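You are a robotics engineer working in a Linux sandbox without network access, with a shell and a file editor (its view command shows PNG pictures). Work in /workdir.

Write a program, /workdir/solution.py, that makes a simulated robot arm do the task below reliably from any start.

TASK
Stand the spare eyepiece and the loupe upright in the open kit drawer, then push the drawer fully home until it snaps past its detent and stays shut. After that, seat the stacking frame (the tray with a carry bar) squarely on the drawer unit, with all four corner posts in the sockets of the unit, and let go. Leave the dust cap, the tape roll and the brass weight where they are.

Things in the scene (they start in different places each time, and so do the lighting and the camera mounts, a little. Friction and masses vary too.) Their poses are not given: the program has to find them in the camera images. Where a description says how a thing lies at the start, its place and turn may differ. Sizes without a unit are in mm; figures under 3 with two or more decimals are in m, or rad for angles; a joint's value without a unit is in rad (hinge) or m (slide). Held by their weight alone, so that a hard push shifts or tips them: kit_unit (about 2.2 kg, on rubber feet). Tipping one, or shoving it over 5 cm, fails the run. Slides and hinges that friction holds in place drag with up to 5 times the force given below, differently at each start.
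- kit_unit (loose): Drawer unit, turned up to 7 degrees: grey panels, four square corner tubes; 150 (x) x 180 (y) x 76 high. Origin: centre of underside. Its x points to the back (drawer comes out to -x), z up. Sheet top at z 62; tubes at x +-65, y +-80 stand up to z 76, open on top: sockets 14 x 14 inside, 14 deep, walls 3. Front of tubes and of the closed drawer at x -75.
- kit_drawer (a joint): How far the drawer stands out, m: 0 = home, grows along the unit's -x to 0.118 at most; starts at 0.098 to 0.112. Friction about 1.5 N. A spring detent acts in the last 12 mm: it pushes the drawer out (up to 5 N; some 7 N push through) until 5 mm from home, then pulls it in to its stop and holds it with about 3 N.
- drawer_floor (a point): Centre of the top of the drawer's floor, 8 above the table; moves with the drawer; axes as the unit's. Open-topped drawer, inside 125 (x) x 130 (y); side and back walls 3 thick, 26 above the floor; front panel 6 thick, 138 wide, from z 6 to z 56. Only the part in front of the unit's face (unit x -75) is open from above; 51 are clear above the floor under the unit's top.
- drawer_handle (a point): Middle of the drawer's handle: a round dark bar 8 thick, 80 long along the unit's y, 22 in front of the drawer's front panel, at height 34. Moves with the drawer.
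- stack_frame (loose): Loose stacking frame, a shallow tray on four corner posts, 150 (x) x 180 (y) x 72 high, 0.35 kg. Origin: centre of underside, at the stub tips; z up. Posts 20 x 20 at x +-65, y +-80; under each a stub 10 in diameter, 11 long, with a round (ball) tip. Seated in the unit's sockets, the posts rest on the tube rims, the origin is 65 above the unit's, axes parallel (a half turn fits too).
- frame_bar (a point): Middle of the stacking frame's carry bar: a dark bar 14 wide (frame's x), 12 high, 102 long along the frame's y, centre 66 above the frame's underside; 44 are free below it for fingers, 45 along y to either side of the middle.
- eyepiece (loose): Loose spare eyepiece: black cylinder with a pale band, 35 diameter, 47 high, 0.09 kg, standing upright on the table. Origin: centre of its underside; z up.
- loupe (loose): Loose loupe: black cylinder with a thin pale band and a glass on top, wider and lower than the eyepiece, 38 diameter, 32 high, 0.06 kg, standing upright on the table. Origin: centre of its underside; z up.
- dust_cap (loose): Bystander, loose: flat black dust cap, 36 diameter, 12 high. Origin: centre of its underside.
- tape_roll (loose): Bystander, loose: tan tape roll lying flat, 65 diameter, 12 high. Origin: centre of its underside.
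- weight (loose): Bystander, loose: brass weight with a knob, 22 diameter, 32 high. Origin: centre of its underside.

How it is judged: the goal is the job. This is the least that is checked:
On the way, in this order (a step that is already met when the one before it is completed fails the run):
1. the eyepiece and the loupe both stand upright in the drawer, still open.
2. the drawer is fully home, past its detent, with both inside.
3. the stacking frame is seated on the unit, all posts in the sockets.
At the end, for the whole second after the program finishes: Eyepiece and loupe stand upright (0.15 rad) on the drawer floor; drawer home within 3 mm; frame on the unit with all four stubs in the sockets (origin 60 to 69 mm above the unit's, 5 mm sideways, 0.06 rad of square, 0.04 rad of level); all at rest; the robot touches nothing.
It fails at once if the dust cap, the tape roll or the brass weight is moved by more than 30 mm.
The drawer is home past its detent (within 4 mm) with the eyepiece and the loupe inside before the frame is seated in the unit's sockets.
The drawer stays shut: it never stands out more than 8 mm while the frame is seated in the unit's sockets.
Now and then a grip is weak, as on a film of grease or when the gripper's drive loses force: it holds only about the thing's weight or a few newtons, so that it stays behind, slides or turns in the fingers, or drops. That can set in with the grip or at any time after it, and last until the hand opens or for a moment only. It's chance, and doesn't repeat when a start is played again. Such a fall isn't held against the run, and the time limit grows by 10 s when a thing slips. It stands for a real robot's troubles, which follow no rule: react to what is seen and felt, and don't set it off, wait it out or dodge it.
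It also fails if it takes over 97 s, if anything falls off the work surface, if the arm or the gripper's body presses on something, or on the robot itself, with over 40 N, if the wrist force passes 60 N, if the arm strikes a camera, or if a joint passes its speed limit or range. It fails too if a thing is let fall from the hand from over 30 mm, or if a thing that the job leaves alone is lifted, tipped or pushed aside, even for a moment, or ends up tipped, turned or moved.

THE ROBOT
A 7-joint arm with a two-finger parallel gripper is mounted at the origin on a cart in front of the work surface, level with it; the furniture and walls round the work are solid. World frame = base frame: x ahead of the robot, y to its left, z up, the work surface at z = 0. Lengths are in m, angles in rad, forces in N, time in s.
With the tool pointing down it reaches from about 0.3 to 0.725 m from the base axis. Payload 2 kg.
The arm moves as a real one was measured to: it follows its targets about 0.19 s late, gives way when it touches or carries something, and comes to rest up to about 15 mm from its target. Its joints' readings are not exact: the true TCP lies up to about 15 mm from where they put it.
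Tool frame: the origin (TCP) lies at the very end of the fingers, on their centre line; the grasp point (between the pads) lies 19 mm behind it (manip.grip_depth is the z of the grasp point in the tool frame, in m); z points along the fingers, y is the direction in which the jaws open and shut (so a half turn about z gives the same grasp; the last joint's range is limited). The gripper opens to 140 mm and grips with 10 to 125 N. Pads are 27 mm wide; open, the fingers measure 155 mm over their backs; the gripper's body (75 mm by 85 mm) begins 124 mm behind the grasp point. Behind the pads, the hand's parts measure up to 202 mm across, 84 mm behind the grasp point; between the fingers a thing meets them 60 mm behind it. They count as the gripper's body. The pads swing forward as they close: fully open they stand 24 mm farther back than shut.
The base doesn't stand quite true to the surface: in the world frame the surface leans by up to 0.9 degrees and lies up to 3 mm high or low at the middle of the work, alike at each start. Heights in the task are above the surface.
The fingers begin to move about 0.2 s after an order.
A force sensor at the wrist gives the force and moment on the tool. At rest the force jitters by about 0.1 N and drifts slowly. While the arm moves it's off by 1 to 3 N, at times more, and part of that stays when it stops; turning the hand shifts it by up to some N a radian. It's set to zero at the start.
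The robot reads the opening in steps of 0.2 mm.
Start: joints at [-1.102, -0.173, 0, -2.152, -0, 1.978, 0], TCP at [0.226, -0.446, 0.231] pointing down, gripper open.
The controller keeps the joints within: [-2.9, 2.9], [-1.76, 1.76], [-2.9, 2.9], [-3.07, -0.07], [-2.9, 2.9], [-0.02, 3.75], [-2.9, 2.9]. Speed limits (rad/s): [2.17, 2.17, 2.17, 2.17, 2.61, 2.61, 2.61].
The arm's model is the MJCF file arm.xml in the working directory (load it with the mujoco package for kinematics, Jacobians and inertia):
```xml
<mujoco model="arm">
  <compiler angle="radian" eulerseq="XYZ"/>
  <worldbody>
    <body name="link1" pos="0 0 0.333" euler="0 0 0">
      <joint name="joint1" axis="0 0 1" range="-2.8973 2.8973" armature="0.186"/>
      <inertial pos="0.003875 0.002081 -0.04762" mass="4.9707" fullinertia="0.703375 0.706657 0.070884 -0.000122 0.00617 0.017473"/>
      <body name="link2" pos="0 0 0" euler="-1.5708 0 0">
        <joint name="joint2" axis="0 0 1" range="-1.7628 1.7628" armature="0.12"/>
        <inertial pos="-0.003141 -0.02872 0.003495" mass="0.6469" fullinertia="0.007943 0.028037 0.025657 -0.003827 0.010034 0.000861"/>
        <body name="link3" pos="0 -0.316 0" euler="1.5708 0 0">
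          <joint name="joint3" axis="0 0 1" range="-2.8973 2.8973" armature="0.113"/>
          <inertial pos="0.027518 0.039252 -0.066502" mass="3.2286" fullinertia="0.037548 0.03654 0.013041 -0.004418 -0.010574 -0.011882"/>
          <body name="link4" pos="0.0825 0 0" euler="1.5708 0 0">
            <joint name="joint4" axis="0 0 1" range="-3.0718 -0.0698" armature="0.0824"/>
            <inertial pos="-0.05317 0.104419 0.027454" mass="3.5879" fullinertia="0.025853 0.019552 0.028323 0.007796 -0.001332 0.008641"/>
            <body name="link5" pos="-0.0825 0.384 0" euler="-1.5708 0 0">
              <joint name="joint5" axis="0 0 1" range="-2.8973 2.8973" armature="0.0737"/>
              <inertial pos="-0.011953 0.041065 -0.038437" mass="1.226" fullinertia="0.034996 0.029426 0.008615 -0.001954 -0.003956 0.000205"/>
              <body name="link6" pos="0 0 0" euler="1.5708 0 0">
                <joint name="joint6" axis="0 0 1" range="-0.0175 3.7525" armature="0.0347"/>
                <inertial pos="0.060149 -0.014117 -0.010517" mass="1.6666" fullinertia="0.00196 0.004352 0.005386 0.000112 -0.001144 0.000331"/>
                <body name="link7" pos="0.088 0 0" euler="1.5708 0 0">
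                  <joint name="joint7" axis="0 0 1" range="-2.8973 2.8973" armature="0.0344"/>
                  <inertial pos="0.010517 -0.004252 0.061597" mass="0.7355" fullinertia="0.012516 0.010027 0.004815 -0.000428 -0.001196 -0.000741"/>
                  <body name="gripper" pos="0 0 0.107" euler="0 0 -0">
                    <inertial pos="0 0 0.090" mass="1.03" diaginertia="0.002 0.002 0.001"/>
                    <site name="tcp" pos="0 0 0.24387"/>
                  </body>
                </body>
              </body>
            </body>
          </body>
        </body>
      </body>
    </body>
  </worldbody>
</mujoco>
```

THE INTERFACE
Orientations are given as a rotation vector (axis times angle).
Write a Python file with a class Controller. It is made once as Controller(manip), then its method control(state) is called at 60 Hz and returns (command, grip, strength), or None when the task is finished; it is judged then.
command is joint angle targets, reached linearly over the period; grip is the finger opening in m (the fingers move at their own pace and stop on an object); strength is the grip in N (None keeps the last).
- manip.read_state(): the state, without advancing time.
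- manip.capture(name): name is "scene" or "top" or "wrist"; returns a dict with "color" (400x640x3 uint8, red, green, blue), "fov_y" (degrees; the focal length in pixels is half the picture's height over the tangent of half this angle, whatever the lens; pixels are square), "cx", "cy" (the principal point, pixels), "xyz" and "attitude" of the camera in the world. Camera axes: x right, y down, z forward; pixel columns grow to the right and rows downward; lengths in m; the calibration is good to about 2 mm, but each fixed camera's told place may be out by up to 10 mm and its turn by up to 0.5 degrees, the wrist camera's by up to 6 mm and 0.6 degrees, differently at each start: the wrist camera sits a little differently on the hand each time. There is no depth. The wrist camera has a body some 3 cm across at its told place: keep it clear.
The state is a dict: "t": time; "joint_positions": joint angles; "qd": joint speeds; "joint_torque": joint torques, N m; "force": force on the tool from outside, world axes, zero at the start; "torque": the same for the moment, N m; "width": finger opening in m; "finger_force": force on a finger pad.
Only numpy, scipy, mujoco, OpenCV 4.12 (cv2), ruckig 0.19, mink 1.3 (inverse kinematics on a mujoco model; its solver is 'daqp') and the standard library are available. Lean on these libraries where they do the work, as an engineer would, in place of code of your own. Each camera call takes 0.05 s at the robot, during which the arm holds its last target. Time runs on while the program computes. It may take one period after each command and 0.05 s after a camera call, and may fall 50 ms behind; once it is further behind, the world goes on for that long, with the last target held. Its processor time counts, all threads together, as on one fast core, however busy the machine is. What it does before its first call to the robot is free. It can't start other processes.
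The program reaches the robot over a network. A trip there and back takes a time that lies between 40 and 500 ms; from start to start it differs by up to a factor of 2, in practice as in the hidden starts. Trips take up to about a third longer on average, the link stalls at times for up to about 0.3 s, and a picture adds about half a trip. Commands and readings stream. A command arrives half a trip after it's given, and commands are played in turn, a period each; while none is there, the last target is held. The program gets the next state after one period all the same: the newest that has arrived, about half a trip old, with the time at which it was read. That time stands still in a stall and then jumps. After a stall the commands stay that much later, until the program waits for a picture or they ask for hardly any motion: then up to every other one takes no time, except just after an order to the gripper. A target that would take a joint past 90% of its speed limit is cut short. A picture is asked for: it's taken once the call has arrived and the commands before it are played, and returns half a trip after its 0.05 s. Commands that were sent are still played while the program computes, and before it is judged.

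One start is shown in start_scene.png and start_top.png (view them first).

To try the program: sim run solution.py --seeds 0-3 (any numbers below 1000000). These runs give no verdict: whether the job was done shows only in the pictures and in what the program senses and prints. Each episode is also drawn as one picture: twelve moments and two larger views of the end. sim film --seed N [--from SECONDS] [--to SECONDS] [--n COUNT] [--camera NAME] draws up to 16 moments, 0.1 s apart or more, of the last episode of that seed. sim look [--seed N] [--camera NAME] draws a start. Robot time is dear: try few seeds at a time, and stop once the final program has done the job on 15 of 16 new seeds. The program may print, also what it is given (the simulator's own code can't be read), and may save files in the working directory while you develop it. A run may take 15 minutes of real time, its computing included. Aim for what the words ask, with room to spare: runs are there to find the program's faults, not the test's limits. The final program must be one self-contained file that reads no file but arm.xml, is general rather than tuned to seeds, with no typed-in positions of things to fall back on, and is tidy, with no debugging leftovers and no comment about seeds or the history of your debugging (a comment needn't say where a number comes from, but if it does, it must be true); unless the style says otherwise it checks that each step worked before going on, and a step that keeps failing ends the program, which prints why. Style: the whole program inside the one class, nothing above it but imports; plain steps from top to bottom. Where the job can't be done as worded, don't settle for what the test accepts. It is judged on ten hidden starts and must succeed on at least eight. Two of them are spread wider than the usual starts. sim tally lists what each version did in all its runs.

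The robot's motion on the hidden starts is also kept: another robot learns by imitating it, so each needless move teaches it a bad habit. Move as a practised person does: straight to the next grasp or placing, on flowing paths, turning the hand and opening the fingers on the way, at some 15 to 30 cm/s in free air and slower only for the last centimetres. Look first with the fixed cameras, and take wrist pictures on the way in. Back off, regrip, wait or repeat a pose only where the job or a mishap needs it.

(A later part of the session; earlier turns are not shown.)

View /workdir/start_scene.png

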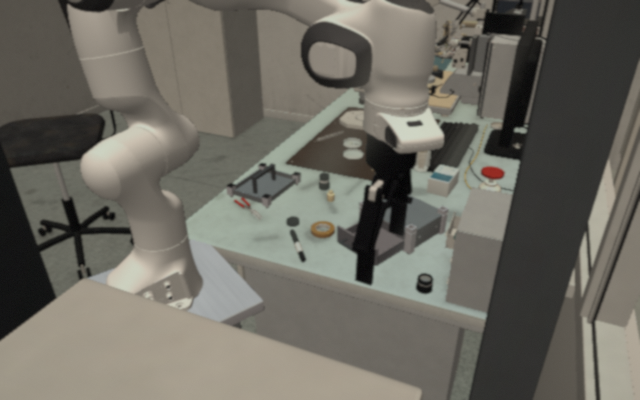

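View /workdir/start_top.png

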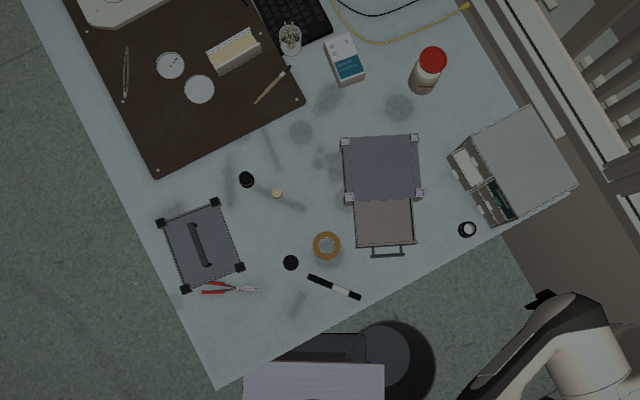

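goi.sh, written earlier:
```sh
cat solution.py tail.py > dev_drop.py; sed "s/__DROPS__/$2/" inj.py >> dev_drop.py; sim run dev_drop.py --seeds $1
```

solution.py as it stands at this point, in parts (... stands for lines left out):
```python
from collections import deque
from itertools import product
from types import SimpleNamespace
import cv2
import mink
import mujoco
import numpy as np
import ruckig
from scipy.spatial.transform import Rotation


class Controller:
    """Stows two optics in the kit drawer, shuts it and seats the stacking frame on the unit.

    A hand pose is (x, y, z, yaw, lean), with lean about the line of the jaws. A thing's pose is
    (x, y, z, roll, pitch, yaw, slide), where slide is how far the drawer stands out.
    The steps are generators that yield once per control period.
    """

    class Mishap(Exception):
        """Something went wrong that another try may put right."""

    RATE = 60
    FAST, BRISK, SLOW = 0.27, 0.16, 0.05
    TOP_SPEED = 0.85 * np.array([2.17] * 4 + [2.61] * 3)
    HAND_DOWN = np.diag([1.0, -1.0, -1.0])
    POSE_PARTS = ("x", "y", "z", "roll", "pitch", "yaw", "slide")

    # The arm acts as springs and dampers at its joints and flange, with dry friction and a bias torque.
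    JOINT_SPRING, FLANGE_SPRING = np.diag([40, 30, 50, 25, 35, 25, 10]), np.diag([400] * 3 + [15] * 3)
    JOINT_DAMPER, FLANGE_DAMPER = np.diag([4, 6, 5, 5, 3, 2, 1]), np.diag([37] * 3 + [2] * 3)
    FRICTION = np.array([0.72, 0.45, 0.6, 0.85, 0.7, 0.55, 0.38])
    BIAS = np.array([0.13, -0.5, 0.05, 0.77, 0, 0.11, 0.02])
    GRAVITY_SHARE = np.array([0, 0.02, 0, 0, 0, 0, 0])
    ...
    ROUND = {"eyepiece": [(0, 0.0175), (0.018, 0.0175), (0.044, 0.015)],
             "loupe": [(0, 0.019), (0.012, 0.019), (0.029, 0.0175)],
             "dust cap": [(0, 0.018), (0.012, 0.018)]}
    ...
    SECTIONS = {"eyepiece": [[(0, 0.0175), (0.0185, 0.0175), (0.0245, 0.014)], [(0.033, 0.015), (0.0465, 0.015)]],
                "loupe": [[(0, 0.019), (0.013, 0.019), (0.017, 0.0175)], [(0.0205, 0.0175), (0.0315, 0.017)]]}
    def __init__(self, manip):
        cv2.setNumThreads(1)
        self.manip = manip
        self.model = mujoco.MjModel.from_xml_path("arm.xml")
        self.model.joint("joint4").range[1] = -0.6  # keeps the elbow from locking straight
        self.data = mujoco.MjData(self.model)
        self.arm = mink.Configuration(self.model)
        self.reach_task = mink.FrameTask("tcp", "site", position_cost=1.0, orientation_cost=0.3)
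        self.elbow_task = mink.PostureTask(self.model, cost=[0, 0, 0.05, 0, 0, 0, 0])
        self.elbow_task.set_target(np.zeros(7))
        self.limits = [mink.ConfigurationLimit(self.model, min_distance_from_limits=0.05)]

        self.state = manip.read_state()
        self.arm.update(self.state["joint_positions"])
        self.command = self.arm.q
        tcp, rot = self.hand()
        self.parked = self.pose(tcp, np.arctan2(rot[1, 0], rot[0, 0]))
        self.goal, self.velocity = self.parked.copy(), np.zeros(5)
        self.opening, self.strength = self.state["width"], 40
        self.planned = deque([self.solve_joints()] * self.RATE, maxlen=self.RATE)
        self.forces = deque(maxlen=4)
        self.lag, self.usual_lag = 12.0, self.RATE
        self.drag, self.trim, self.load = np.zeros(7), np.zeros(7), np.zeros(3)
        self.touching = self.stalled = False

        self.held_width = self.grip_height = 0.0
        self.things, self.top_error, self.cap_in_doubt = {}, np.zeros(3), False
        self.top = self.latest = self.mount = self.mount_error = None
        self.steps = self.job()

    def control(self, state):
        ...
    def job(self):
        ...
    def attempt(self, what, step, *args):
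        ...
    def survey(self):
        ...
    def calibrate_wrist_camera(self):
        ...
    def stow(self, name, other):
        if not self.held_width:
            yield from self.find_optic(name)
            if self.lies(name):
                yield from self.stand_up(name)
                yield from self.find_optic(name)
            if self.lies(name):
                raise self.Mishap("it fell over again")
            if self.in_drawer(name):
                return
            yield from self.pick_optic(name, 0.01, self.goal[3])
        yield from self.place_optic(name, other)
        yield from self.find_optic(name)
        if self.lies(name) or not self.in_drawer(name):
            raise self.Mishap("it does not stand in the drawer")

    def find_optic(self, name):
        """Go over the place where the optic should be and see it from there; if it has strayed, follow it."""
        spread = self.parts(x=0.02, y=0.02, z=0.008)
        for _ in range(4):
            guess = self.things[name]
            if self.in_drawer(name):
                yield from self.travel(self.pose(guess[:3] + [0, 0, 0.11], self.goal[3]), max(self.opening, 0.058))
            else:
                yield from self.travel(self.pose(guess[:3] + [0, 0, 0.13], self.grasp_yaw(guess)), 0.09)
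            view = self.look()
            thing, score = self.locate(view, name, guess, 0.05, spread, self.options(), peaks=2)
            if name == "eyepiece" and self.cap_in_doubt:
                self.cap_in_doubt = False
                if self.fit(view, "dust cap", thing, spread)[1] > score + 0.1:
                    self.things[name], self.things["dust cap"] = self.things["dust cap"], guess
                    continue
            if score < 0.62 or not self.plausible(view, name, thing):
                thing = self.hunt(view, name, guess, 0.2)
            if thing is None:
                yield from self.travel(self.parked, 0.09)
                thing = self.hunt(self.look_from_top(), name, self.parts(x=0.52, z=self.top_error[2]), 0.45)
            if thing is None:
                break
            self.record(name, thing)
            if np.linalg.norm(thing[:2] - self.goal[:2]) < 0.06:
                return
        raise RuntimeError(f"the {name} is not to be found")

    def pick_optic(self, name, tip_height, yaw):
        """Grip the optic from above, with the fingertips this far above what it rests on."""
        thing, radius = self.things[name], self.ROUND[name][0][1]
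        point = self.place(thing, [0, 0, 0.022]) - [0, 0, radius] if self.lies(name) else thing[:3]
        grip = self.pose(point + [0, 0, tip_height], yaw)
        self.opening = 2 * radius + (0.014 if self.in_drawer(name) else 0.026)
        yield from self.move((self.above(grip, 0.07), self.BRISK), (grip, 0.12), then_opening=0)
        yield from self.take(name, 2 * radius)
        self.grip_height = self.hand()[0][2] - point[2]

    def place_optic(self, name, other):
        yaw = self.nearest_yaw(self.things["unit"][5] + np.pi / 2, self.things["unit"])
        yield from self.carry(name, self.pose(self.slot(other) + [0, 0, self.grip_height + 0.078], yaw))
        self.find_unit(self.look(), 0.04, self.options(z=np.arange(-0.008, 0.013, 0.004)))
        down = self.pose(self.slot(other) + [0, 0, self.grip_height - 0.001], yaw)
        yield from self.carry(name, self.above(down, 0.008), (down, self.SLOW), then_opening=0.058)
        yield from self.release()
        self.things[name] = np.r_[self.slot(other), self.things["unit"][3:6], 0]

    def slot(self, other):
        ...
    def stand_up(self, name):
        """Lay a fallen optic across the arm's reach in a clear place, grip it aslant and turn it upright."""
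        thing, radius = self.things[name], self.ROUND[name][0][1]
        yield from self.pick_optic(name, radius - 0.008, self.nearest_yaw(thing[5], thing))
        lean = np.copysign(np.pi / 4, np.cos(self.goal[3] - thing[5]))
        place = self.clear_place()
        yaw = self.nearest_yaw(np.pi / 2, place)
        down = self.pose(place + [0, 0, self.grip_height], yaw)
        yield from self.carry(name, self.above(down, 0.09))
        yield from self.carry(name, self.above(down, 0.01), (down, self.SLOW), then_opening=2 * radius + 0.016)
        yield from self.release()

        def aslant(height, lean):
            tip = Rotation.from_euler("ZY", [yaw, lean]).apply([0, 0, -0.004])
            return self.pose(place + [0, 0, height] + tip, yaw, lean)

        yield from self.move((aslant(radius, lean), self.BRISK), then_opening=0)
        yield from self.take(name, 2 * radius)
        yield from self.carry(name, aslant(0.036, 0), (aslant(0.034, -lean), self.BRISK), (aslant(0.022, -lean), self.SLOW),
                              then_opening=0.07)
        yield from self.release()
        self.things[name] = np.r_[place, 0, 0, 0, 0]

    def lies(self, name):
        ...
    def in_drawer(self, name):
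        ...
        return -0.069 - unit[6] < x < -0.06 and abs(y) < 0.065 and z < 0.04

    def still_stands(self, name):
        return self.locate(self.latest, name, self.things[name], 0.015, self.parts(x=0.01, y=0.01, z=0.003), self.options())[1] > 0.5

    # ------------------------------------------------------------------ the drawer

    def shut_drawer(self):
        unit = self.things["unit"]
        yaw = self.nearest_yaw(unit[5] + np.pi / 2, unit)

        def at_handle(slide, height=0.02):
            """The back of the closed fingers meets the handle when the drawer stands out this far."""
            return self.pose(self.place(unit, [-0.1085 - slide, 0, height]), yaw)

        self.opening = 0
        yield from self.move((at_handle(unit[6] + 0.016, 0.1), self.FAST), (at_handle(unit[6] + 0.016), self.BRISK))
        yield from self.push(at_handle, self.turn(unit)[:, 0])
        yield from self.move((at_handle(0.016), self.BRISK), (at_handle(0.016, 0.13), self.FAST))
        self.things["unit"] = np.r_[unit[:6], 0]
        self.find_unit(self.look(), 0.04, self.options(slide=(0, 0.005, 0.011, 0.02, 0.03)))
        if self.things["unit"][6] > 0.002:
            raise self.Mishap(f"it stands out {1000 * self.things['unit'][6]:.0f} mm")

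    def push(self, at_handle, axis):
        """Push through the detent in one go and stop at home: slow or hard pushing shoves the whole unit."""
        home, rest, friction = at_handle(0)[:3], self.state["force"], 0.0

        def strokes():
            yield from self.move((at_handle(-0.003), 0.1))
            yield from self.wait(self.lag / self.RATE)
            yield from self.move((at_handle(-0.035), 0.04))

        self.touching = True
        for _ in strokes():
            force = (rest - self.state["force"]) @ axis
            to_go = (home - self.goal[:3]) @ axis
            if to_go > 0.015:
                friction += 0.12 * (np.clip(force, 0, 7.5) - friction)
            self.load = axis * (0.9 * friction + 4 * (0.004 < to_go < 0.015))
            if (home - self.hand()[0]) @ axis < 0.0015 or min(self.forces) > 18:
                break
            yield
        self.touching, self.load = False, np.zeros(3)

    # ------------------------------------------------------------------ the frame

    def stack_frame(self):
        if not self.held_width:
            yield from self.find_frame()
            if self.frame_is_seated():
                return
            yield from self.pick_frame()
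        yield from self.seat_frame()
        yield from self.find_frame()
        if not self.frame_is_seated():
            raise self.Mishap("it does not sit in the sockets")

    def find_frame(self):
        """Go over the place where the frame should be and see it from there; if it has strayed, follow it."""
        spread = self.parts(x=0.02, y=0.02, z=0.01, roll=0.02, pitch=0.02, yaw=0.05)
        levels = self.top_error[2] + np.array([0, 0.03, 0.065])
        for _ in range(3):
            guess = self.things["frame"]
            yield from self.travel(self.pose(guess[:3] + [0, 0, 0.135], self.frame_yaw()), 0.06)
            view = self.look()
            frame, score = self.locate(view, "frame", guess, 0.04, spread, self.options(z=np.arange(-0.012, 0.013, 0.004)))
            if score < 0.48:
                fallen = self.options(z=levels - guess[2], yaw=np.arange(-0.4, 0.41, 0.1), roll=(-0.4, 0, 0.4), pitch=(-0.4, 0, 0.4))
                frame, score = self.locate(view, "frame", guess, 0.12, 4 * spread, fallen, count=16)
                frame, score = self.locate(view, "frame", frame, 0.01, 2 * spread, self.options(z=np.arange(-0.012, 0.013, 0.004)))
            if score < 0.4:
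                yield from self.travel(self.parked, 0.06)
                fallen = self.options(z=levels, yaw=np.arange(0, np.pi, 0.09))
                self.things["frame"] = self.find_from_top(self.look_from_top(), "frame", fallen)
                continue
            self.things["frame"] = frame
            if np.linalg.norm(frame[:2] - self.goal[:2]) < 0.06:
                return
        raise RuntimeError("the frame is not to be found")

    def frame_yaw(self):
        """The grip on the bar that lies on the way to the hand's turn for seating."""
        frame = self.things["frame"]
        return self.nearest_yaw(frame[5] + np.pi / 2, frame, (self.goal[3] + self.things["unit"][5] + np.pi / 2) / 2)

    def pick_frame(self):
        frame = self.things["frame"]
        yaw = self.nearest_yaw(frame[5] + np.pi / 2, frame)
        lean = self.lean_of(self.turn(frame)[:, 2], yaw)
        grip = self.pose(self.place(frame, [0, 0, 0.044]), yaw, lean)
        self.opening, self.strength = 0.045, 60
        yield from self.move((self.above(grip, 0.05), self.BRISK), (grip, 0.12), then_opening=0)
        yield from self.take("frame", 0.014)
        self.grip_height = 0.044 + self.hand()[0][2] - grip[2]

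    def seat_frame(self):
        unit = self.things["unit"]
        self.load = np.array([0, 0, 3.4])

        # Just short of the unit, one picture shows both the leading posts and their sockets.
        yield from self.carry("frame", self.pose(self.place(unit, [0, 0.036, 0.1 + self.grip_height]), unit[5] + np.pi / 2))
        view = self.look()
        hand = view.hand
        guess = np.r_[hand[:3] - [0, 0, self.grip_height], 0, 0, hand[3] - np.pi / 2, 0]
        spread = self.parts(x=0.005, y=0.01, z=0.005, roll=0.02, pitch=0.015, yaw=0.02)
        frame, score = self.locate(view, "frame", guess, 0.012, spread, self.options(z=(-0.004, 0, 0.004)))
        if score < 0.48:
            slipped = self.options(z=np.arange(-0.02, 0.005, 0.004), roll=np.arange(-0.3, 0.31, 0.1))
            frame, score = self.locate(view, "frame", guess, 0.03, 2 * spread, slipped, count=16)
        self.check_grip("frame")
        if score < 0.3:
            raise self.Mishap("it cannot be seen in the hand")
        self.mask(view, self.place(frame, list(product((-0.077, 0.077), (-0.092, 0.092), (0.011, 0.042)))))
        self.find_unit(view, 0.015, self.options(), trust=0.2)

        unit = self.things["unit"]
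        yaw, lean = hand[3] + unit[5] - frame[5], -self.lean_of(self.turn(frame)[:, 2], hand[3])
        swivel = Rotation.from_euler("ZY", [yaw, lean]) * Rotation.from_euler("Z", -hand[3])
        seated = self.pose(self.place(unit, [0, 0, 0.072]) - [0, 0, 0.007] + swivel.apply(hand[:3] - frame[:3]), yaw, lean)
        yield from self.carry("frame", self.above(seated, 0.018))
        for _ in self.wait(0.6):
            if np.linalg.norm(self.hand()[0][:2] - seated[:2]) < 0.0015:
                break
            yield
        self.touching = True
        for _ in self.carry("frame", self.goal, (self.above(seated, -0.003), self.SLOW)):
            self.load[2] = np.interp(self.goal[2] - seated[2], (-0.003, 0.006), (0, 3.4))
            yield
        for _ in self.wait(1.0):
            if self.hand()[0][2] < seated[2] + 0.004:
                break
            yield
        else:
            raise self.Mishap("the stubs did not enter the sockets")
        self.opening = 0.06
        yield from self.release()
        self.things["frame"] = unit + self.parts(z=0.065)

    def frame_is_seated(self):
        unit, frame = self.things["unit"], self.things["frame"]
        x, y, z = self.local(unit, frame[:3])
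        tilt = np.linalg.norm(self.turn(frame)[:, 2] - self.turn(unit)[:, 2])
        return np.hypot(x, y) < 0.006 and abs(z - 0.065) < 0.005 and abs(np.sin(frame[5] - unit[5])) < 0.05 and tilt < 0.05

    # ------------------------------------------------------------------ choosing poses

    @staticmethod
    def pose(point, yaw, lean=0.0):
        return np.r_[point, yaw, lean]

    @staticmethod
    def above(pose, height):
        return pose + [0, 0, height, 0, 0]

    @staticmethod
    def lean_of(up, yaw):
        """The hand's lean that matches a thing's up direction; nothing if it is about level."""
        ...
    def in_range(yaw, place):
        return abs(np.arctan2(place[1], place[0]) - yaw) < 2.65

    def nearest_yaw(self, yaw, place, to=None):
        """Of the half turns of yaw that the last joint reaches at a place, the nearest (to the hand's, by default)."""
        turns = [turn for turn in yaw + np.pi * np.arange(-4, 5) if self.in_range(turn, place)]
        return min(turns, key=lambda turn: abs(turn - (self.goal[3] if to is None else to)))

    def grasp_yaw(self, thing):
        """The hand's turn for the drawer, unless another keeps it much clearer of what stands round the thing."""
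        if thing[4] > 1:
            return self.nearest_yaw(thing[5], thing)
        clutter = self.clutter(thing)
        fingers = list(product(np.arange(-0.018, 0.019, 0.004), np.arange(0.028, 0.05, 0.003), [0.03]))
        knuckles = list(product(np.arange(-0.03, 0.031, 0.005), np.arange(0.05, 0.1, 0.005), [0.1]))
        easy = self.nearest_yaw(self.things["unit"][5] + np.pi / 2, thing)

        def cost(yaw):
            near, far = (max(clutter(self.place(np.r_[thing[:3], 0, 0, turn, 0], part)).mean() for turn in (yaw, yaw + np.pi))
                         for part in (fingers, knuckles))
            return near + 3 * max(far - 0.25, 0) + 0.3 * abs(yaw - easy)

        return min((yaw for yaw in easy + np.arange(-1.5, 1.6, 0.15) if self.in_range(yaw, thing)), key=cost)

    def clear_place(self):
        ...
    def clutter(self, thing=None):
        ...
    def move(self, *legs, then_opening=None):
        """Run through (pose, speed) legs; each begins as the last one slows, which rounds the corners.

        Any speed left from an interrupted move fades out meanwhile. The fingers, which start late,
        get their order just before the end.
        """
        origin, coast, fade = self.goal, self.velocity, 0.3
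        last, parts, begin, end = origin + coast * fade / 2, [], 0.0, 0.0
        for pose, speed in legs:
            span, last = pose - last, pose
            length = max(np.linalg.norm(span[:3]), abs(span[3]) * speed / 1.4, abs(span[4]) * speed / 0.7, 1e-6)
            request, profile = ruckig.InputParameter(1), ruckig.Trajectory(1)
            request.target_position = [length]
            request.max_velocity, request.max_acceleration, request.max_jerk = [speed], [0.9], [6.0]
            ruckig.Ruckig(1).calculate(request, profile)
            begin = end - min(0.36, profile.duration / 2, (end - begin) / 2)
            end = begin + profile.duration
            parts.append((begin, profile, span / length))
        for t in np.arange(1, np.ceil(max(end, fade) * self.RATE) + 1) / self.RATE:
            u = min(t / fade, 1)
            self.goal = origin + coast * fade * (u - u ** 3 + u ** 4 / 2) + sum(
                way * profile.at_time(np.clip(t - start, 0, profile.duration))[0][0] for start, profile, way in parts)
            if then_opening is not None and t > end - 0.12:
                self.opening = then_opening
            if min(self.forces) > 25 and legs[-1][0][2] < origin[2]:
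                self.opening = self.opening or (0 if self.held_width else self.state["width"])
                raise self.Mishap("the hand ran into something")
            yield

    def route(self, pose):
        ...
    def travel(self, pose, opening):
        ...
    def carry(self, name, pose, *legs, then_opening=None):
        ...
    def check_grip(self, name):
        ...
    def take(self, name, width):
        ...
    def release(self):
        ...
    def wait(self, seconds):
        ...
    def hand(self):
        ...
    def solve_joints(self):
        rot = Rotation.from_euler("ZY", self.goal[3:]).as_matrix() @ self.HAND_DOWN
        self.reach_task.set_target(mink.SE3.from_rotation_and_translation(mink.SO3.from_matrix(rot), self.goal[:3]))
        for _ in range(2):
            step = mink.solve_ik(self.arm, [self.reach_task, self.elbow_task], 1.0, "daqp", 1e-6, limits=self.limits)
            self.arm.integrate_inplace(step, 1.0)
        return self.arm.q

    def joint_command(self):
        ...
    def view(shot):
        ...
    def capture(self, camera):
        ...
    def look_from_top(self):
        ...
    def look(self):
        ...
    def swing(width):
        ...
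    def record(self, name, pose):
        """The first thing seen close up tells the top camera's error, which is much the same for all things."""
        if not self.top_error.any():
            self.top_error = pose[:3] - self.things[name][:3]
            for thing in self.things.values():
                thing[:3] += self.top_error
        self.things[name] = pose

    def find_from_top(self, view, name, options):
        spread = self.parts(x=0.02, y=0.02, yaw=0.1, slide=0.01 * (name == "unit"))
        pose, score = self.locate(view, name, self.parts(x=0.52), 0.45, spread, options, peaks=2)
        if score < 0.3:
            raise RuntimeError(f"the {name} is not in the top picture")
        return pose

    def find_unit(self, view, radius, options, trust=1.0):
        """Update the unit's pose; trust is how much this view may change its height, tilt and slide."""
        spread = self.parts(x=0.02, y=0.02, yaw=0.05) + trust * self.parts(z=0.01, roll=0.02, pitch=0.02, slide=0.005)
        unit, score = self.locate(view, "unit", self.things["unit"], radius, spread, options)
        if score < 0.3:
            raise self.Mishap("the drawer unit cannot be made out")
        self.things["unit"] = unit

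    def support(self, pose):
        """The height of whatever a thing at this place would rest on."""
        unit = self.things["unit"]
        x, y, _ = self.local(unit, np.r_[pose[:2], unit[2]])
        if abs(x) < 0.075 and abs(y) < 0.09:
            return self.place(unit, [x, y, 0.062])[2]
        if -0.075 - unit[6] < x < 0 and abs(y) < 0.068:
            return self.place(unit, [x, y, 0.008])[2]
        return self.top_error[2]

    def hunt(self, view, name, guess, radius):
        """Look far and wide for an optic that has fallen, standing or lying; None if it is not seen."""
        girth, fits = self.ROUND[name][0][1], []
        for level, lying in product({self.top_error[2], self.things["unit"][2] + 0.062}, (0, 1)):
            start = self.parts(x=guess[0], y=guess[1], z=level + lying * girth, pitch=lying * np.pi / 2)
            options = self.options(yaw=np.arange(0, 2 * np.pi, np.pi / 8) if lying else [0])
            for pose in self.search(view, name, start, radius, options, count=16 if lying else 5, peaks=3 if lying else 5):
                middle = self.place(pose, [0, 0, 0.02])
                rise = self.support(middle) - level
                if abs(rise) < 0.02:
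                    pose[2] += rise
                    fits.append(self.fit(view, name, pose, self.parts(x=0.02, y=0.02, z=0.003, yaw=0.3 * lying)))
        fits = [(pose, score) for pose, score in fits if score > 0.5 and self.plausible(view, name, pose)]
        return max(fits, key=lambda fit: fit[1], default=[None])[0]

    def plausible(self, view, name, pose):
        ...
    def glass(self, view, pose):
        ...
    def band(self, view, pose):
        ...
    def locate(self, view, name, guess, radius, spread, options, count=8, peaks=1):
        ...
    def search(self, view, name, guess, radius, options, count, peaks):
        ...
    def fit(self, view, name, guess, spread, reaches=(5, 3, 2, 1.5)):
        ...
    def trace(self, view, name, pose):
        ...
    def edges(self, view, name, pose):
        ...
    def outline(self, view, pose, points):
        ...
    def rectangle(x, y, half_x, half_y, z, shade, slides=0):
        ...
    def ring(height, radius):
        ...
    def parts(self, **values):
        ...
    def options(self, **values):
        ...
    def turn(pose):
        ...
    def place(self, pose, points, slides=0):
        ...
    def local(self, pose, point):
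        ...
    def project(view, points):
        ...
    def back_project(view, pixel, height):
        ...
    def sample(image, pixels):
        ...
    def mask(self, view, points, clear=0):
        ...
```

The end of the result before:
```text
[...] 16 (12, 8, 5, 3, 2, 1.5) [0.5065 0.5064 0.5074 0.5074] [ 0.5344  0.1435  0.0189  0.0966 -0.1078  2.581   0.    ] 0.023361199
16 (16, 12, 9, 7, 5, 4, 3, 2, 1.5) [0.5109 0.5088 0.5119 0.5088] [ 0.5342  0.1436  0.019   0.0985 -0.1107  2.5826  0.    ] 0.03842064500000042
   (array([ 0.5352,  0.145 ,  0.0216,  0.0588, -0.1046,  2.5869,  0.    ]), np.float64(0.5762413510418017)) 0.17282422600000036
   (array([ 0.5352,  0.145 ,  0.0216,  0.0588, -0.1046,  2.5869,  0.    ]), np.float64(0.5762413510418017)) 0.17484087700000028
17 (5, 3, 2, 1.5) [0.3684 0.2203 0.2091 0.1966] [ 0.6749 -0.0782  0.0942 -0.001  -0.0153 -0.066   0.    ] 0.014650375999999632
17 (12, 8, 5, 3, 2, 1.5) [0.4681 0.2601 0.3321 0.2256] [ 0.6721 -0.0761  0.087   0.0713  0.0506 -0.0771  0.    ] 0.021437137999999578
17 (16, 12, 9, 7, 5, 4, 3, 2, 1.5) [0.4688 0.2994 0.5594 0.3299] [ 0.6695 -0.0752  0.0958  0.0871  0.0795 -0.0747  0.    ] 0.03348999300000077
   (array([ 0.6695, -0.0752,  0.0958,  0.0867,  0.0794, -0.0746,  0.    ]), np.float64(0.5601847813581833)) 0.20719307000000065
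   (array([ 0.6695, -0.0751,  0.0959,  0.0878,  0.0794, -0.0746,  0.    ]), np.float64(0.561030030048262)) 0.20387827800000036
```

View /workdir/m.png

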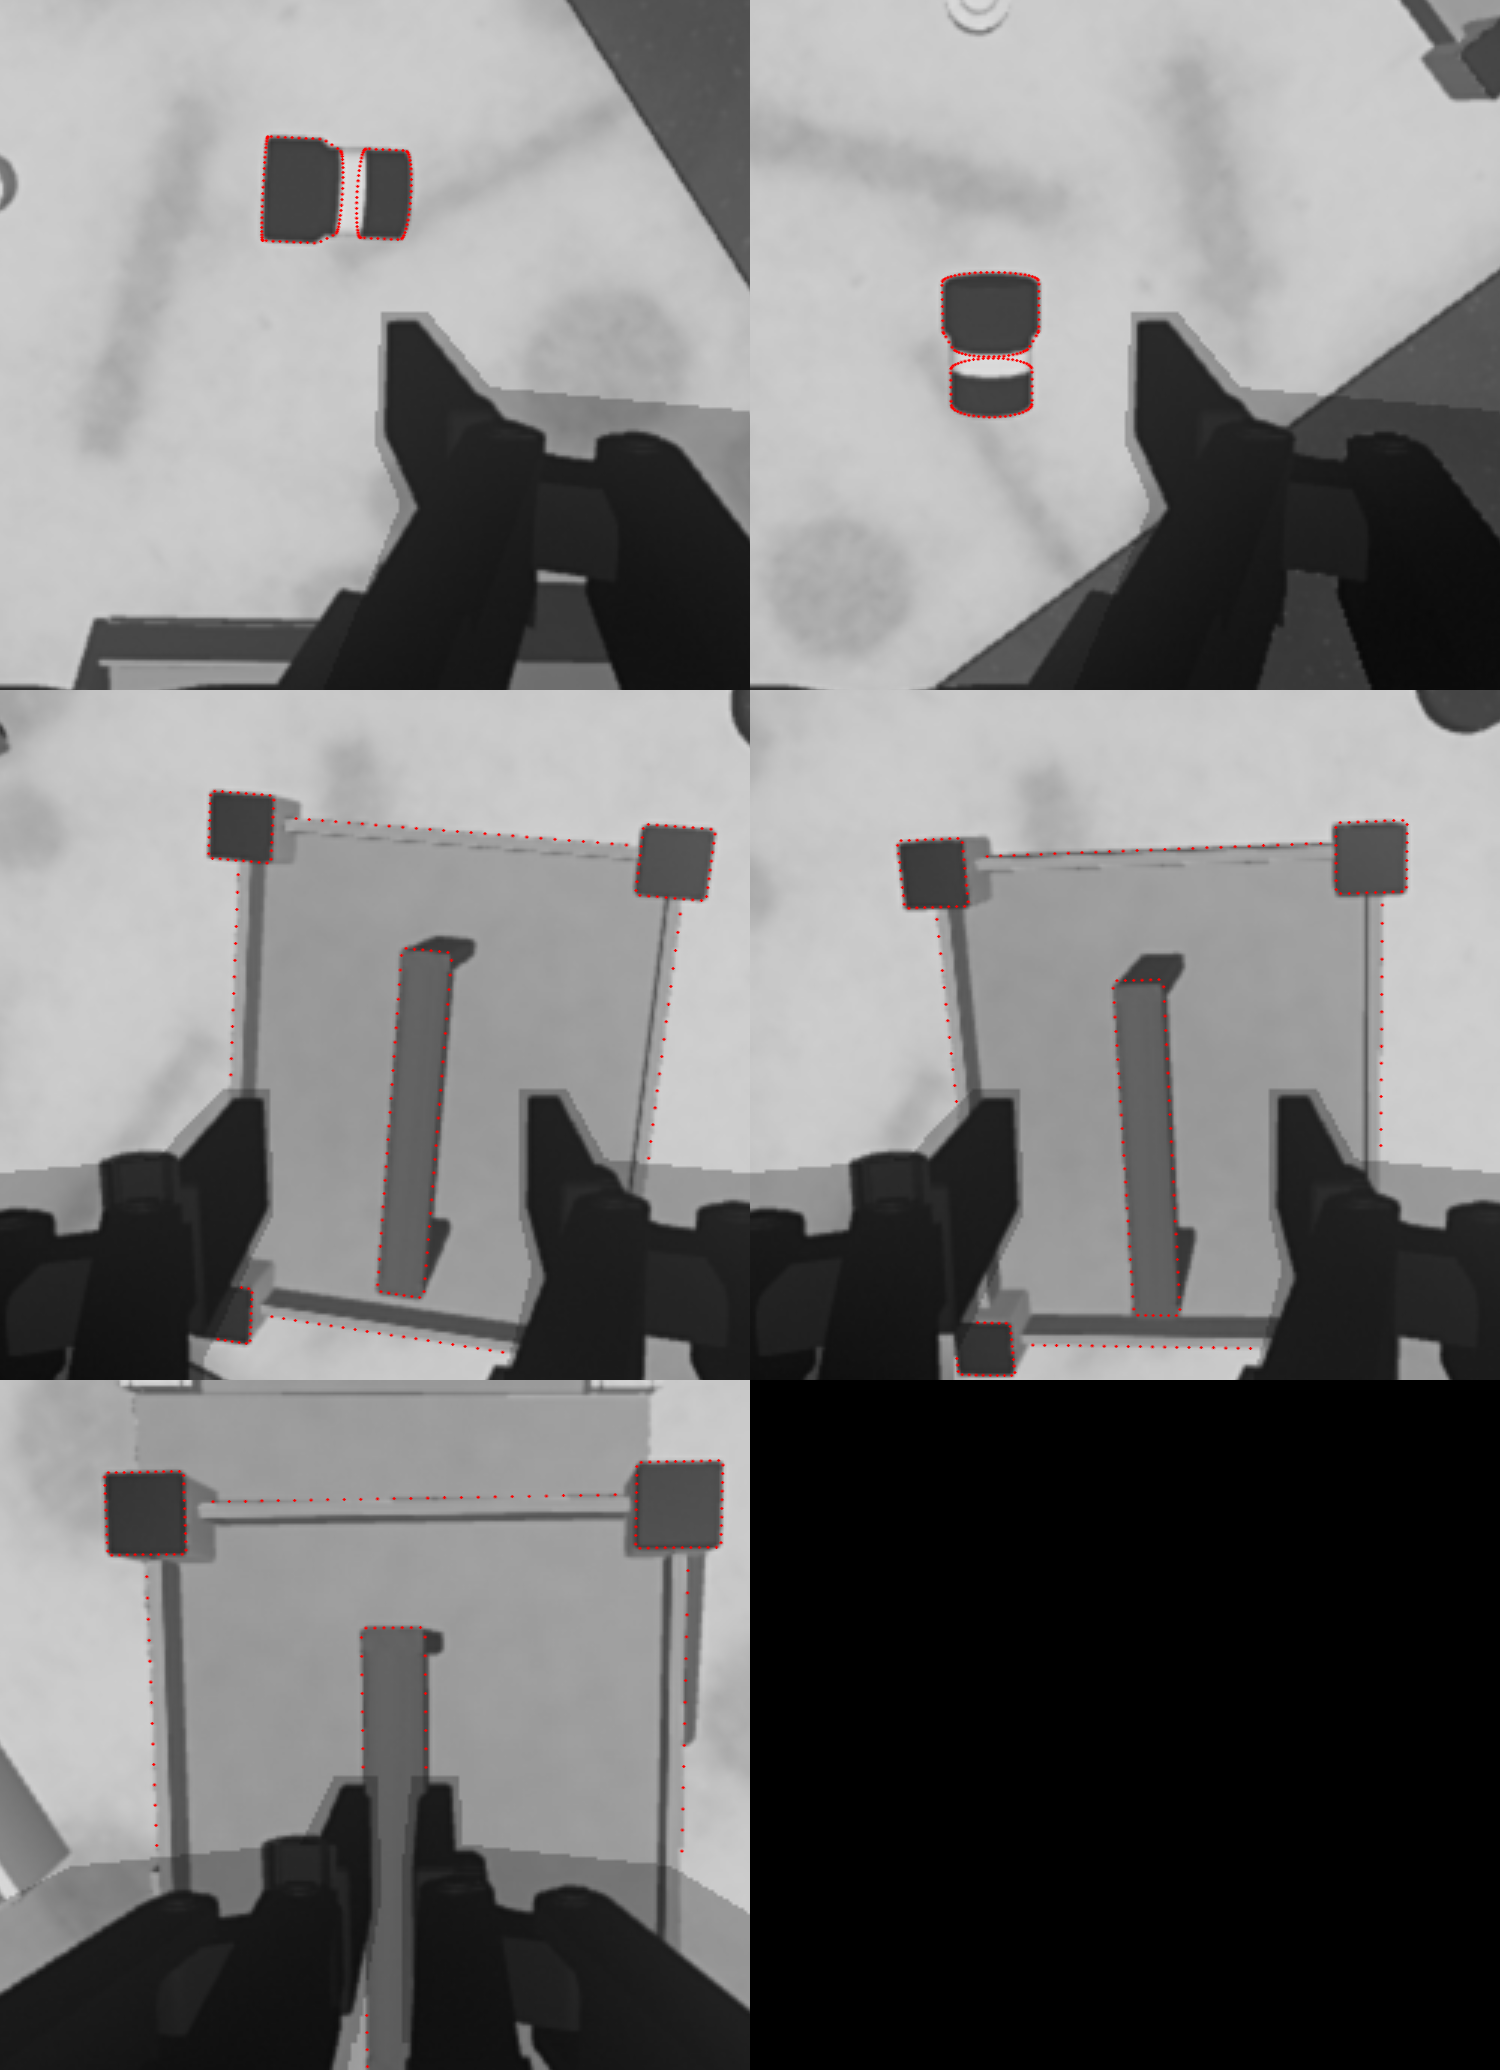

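```bash
cd /workdir; python - <<'E'
s=open('solution.py').read()
def rep(a,b,n=1):
    global s
    assert s.count(a)>=1,a
    s=s.replace(a,b)
def block(a,b,new):
    global s
    i=s.index(a);j=s.index(b,i);s=s[:i]+new+s[j:]
rep('''A hand pose is (x, y, z, yaw, lean), with lean about the line of the jaws. A thing's pose is
    (x, y, z, roll, pitch, yaw, slide), where slide is how far the drawer stands out.''','''A hand pose is (x, y, z, yaw, lean, cant): lean is about the line of the jaws, cant across it.
    A thing's pose is (x, y, z, roll, pitch, yaw, slide): slide is how far the drawer stands out.''')
rep("0.27, 0.16, 0.05","0.27, 0.19, 0.05")
rep("self.parked.copy(), np.zeros(5)","self.parked.copy(), np.zeros(6)")
rep('''    def pose(point, yaw, lean=0.0):
        return np.r_[point, yaw, lean]''','''    def pose(point, yaw, lean=0.0, cant=0.0):
        return np.r_[point, yaw, lean, cant]''')
rep("[0, 0, height, 0, 0]\n","[0, 0, height, 0, 0, 0]\n")
rep('Rotation.from_euler("ZY", self.goal[3:])','Rotation.from_euler("ZYX", self.goal[3:])')
rep("abs(span[4]) * speed / 0.7","abs(span[4:]).max() * speed / 0.7")
block("    @staticmethod\n    def lean_of","    @staticmethod\n    def in_range",'''    def tilt_of(self, thing, yaw):
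        """The lean and cant that square the hand with a thing; none if it is about level."""
        x, y, z = Rotation.from_euler("z", -yaw).apply(self.turn(thing)[:, 2])
        return np.array([np.arctan2(x, z), -np.arcsin(y)]) * (np.hypot(x, y) > 0.06)

''')
# table height
rep("self.things, self.top_error, self.cap_in_doubt = {}, np.zeros(3), False","self.things, self.cap_in_doubt = {}, False\n        self.top_error, self.table = np.zeros(3), 0.0")
rep("self.top_error[2]","self.table")
rep("            self.top_error = pose[:3] - self.things[name][:3]\n","            self.top_error, self.table = pose[:3] - self.things[name][:3], pose[2]\n")
# optics
rep("self.pick_optic(name, 0.01, self.goal[3])","self.pick_optic(name, 0.01)")
rep("self.pick_optic(name, radius - 0.008, self.nearest_yaw(thing[5], thing))","self.pick_optic(name, radius - 0.008)")
rep("def pick_optic(self, name, tip_height, yaw):","def pick_optic(self, name, tip_height):")
rep("grip = self.pose(point + [0, 0, tip_height], yaw)","grip = self.pose(point + [0, 0, tip_height], self.grasp_yaw(thing, self.goal[3]))")
rep("(grip, 0.12)","(grip, 0.14)")
rep('''                yield from self.travel(self.pose(guess[:3] + [0, 0, 0.13], self.grasp_yaw(guess)), 0.09)''','''                yaw = self.grasp_yaw(guess, self.drawer_yaw())
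                yield from self.travel(self.pose(guess[:3] + [0, 0, 0.13], yaw), 0.09)''')
rep('''    def grasp_yaw(self, thing):
        """The hand's turn for the drawer, unless another keeps it much clearer of what stands round the thing."""''','''    def drawer_yaw(self):
        """The hand's turn that puts the jaws along the drawer's slide."""
        return self.nearest_yaw(self.things["unit"][5] + np.pi / 2, self.things["unit"])

    def grasp_yaw(self, thing, easy):
        """The easy turn of the hand, unless another keeps it much clearer of what stands round the optic."""''')
rep('''        easy = self.nearest_yaw(self.things["unit"][5] + np.pi / 2, thing)
''','')
rep('''        yaw = self.nearest_yaw(self.things["unit"][5] + np.pi / 2, self.things["unit"])
        yield from self.carry''','''        yaw = self.drawer_yaw()
        yield from self.carry''')
rep("self.grip_height + 0.078","self.grip_height + 0.083")
rep("if score < 0.62 or","if score < 0.55 or")
rep("if score > 0.5 and self.plausible","if score > 0.45 and self.plausible")
block("    def shut_drawer","    # ------------------------------------------------------------------ the frame",'''    def shut_drawer(self):
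        """Push through the detent in one go and stop at home: slow or hard pushing shoves the whole unit."""
        unit, yaw = self.things["unit"], self.drawer_yaw()

        def at_handle(slide, height=0.02):
            """The back of the closed fingers meets the handle when the drawer stands out this far."""
            return self.pose(self.place(unit, [-0.1085 - slide, 0, height]), yaw)

        def strokes():
            start = unit[6] + 0.018
            yield from self.move((at_handle(start, 0.1), self.FAST), (at_handle(start), self.BRISK), (at_handle(-0.003), 0.1))
            yield from self.wait(self.lag / self.RATE)
            yield from self.move((at_handle(-0.035), 0.04))

        home, axis, rest = at_handle(0)[:3], self.turn(unit)[:, 0], self.state["force"]
        self.opening, friction, gap = 0, 0.0, unit[6]
        for _ in strokes():
            planned_gap, gap = (home - self.goal[:3]) @ axis, (home - self.hand()[0]) @ axis
            self.touching = self.goal[2] < home[2] + 0.004
            if self.touching:
                if gap < 0.0015 or min(self.forces) > 18:
                    break
                if planned_gap > 0.015:
                    friction += 0.12 * (np.clip((rest - self.state["force"]) @ axis, 0, 7.5) - friction)
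                detent = 4.0 if 0.004 < planned_gap < 0.015 else 0.0
                self.load = axis * (0.9 * friction + detent)
            yield
        self.touching, self.load, gap = False, np.zeros(3), max(gap, 0)

        yield from self.move((at_handle(gap + 0.016), self.BRISK), (at_handle(gap + 0.016, 0.13), self.FAST))
        self.things["unit"] = np.r_[unit[:6], gap]
        self.find_unit(self.look(), 0.04, self.options(slide=np.arange(0, 0.04, 0.006)))
        if self.things["unit"][6] > 0.002:
            raise self.Mishap(f"it stands out {1000 * self.things['unit'][6]:.0f} mm")

''')
block("    def find_frame","    def frame_yaw",'''    def find_frame(self):
        """Go over the place where the frame should be and see it from there; if it has strayed, follow it."""
        for _ in range(4):
            guess = self.things["frame"]
            yield from self.travel(self.pose(guess[:3] + [0, 0, 0.135], self.frame_yaw()), 0.06)
            frame, score = self.locate_frame(self.look(), guess)
            if score < 0.42:
                yield from self.travel(self.parked, 0.06)
                fallen = self.options(z=self.table + np.array([0, 0.03, 0.065]), yaw=np.arange(0, np.pi, 0.09))
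                self.things["frame"] = self.find_from_top(self.look_from_top(), "frame", fallen)
                continue
            self.things["frame"] = frame
            if np.linalg.norm(frame[:2] - self.goal[:2]) < 0.06:
                return
        raise RuntimeError("the frame is not to be found")

''')
rep('''        lean = self.lean_of(self.turn(frame)[:, 2], yaw)
        grip = self.pose(self.place(frame, [0, 0, 0.044]), yaw, lean)''','''        grip = self.pose(self.place(frame, [0, 0, 0.044]), yaw, *self.tilt_of(frame, yaw))''')
block("        guess = np.r_[hand[:3] - [0, 0, self.grip_height]","        self.check_grip(\"frame\")",'''        frame, score = self.locate_frame(view, np.r_[hand[:3] - [0, 0, self.grip_height], 0, 0, hand[3] - np.pi / 2, 0])
''')
block("        yaw, lean = hand[3] + unit[5] - frame[5]","        yield from self.carry(\"frame\", self.above(seated",'''        angles = hand[3] + unit[5] - frame[5], *-self.tilt_of(frame, hand[3])
        swivel = Rotation.from_euler("ZYX", angles) * Rotation.from_euler("Z", -hand[3])
        seated = self.pose(self.place(unit, [0, 0, 0.072]) - [0, 0, 0.007] + swivel.apply(hand[:3] - frame[:3]), *angles)
''')
rep('''    def support(self, pose):''','''    def locate_frame(self, view, guess):
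        """The frame's pose and score: about level and near the guess or, failing that, fallen or slipped askew."""
        spread = self.parts(x=0.02, y=0.02, z=0.01, roll=0.02, pitch=0.02, yaw=0.05)
        level = self.locate(view, "frame", guess, 0.04, spread, self.options(z=np.arange(-0.012, 0.013, 0.004)))
        if level[1] > 0.5:
            return level
        loose = self.parts(x=0.05, y=0.05, z=0.04, roll=0.3, pitch=0.3, yaw=0.3)
        wide = self.options(z=np.arange(-0.06, 0.061, 0.02), yaw=np.arange(-0.4, 0.41, 0.1))
        rough = max((self.fit(view, "frame", pose, loose, reaches=(16, 12, 9, 7, 5, 4, 3, 2, 1.5))
                     for pose in self.search(view, "frame", guess, 0.12, wide, count=8, peaks=1)),
                    key=lambda fit: fit[1], default=level)
        near = self.options(z=np.arange(-0.012, 0.013, 0.006), roll=(-0.12, 0, 0.12), pitch=(-0.12, 0, 0.12))
        return max(level, rough, self.locate(view, "frame", rough[0], 0.02, loose / 3, near), key=lambda fit: fit[1])

    def support(self, pose):''')
open('solution.py','w').write(s)
t=open('tail.py').read()
t=t.replace("    def find_unit(","    def release(s):\n        if s.held_width == .014: print('seat err', (1000 * (s.hand()[0] - s.goal[:3])).round(1), 'F', s.state['force'].round(1))\n        yield from super().release()\n    def find_unit(")
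open('tail.py','w').write(t)
E
sh goi.sh 11 "loupe=48,eyepiece=58,frame=150"; sh goi.sh 2 "loupe=40,eyepiece=50,frame=110"
```

```text
seed 11: ran (32.12 s, 6.37 s of it while the program computed)
  peaks (forces smoothed over 0.04 s; joint_speed as a share of its limit): {'wrist_N': 4.74, 'joint_speed': 0.49}
  printed:
      seen eyepiece 2.8 [ 0.4396 -0.1904  0.0059  0.      0.      0.      0.    ]
    INJECT drop eyepiece 5.1583
    Trying to stow the eyepiece, at 5.9 s: it slipped from the fingers.
      seen eyepiece 10.3 [ 0.5854 -0.1705  0.0376  0.      1.5708  6.122   0.    ]
      seen eyepiece 17.0 [ 0.5854 -0.1705  0.0376  0.      1.5708  6.1219  0.    ]
      seen eyepiece 23.6 [ 0.5854 -0.1708  0.0377  0.      1.5708 -0.1512  0.    ]
      seen eyepiece 30.1 [ 0.5853 -0.1709  0.0377  0.      1.5708 -0.1475  0.    ]
    Stopped: the eyepiece is not to be found.
    log 314606 mount [ 0.0044  0.0033 -0.0022] top [ 0.0202 -0.0108  0.0059]
    unit0.52 fram0.60 pads0.58 eyep0.76 unit0.65 eyep0.29 eyep0.36 eyep0.37 eyep0.33
    unit [array([ 0.7002, -0.1574,  0.0133, -0.0266, -0.0183, -0.1017,  0.0998])] moves
    eyepiece [-112.  -26.   26.] loupe [-87. 201.  -0.] weak ticks 2
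seed 11 drawn, picture: /workdir/pics/film_17_11.png
1 run
seed 2: ran (34.23 s, 7.76 s of it while the program computed)
  peaks (forces smoothed over 0.04 s; joint_speed as a share of its limit): {'wrist_N': 3.83, 'joint_speed': 0.39}
  printed:
      seen eyepiece 2.6 [ 0.4417 -0.2566  0.0055  0.      0.      0.      0.    ]
    INJECT drop eyepiece 4.875
    Trying to stow the eyepiece, at 5.7 s: it slipped from the fingers.
      seen eyepiece 10.1 [ 0.5918 -0.1629  0.0195  0.      0.      0.      0.    ]
      seen eyepiece 17.4 [ 0.5917 -0.1629  0.0195  0.      0.      0.      0.    ]
      seen eyepiece 24.7 [ 0.5917 -0.1629  0.0195  0.      0.      0.      0.    ]
      seen eyepiece 32.0 [ 0.592  -0.163   0.0195  0.      0.      0.      0.    ]
    Stopped: the eyepiece is not to be found.
    log 327156 mount [ 0.0047  0.0019 -0.0011] top [-0.0005 -0.0137  0.0055]
    unit0.48 fram0.59 pads0.57 eyep0.80 unit0.66 eyep0.38 eyep0.28 eyep0.28 eyep0.21
    unit [array([ 0.6831, -0.17  ,  0.013 , -0.0254, -0.0162, -0.0903,  0.106 ])] moves
    eyepiece [-91.  -1.   8.] loupe [-34. 212.  -2.] weak ticks 2
seed 2 drawn, picture: /workdir/pics/film_18_2.png
1 run
```

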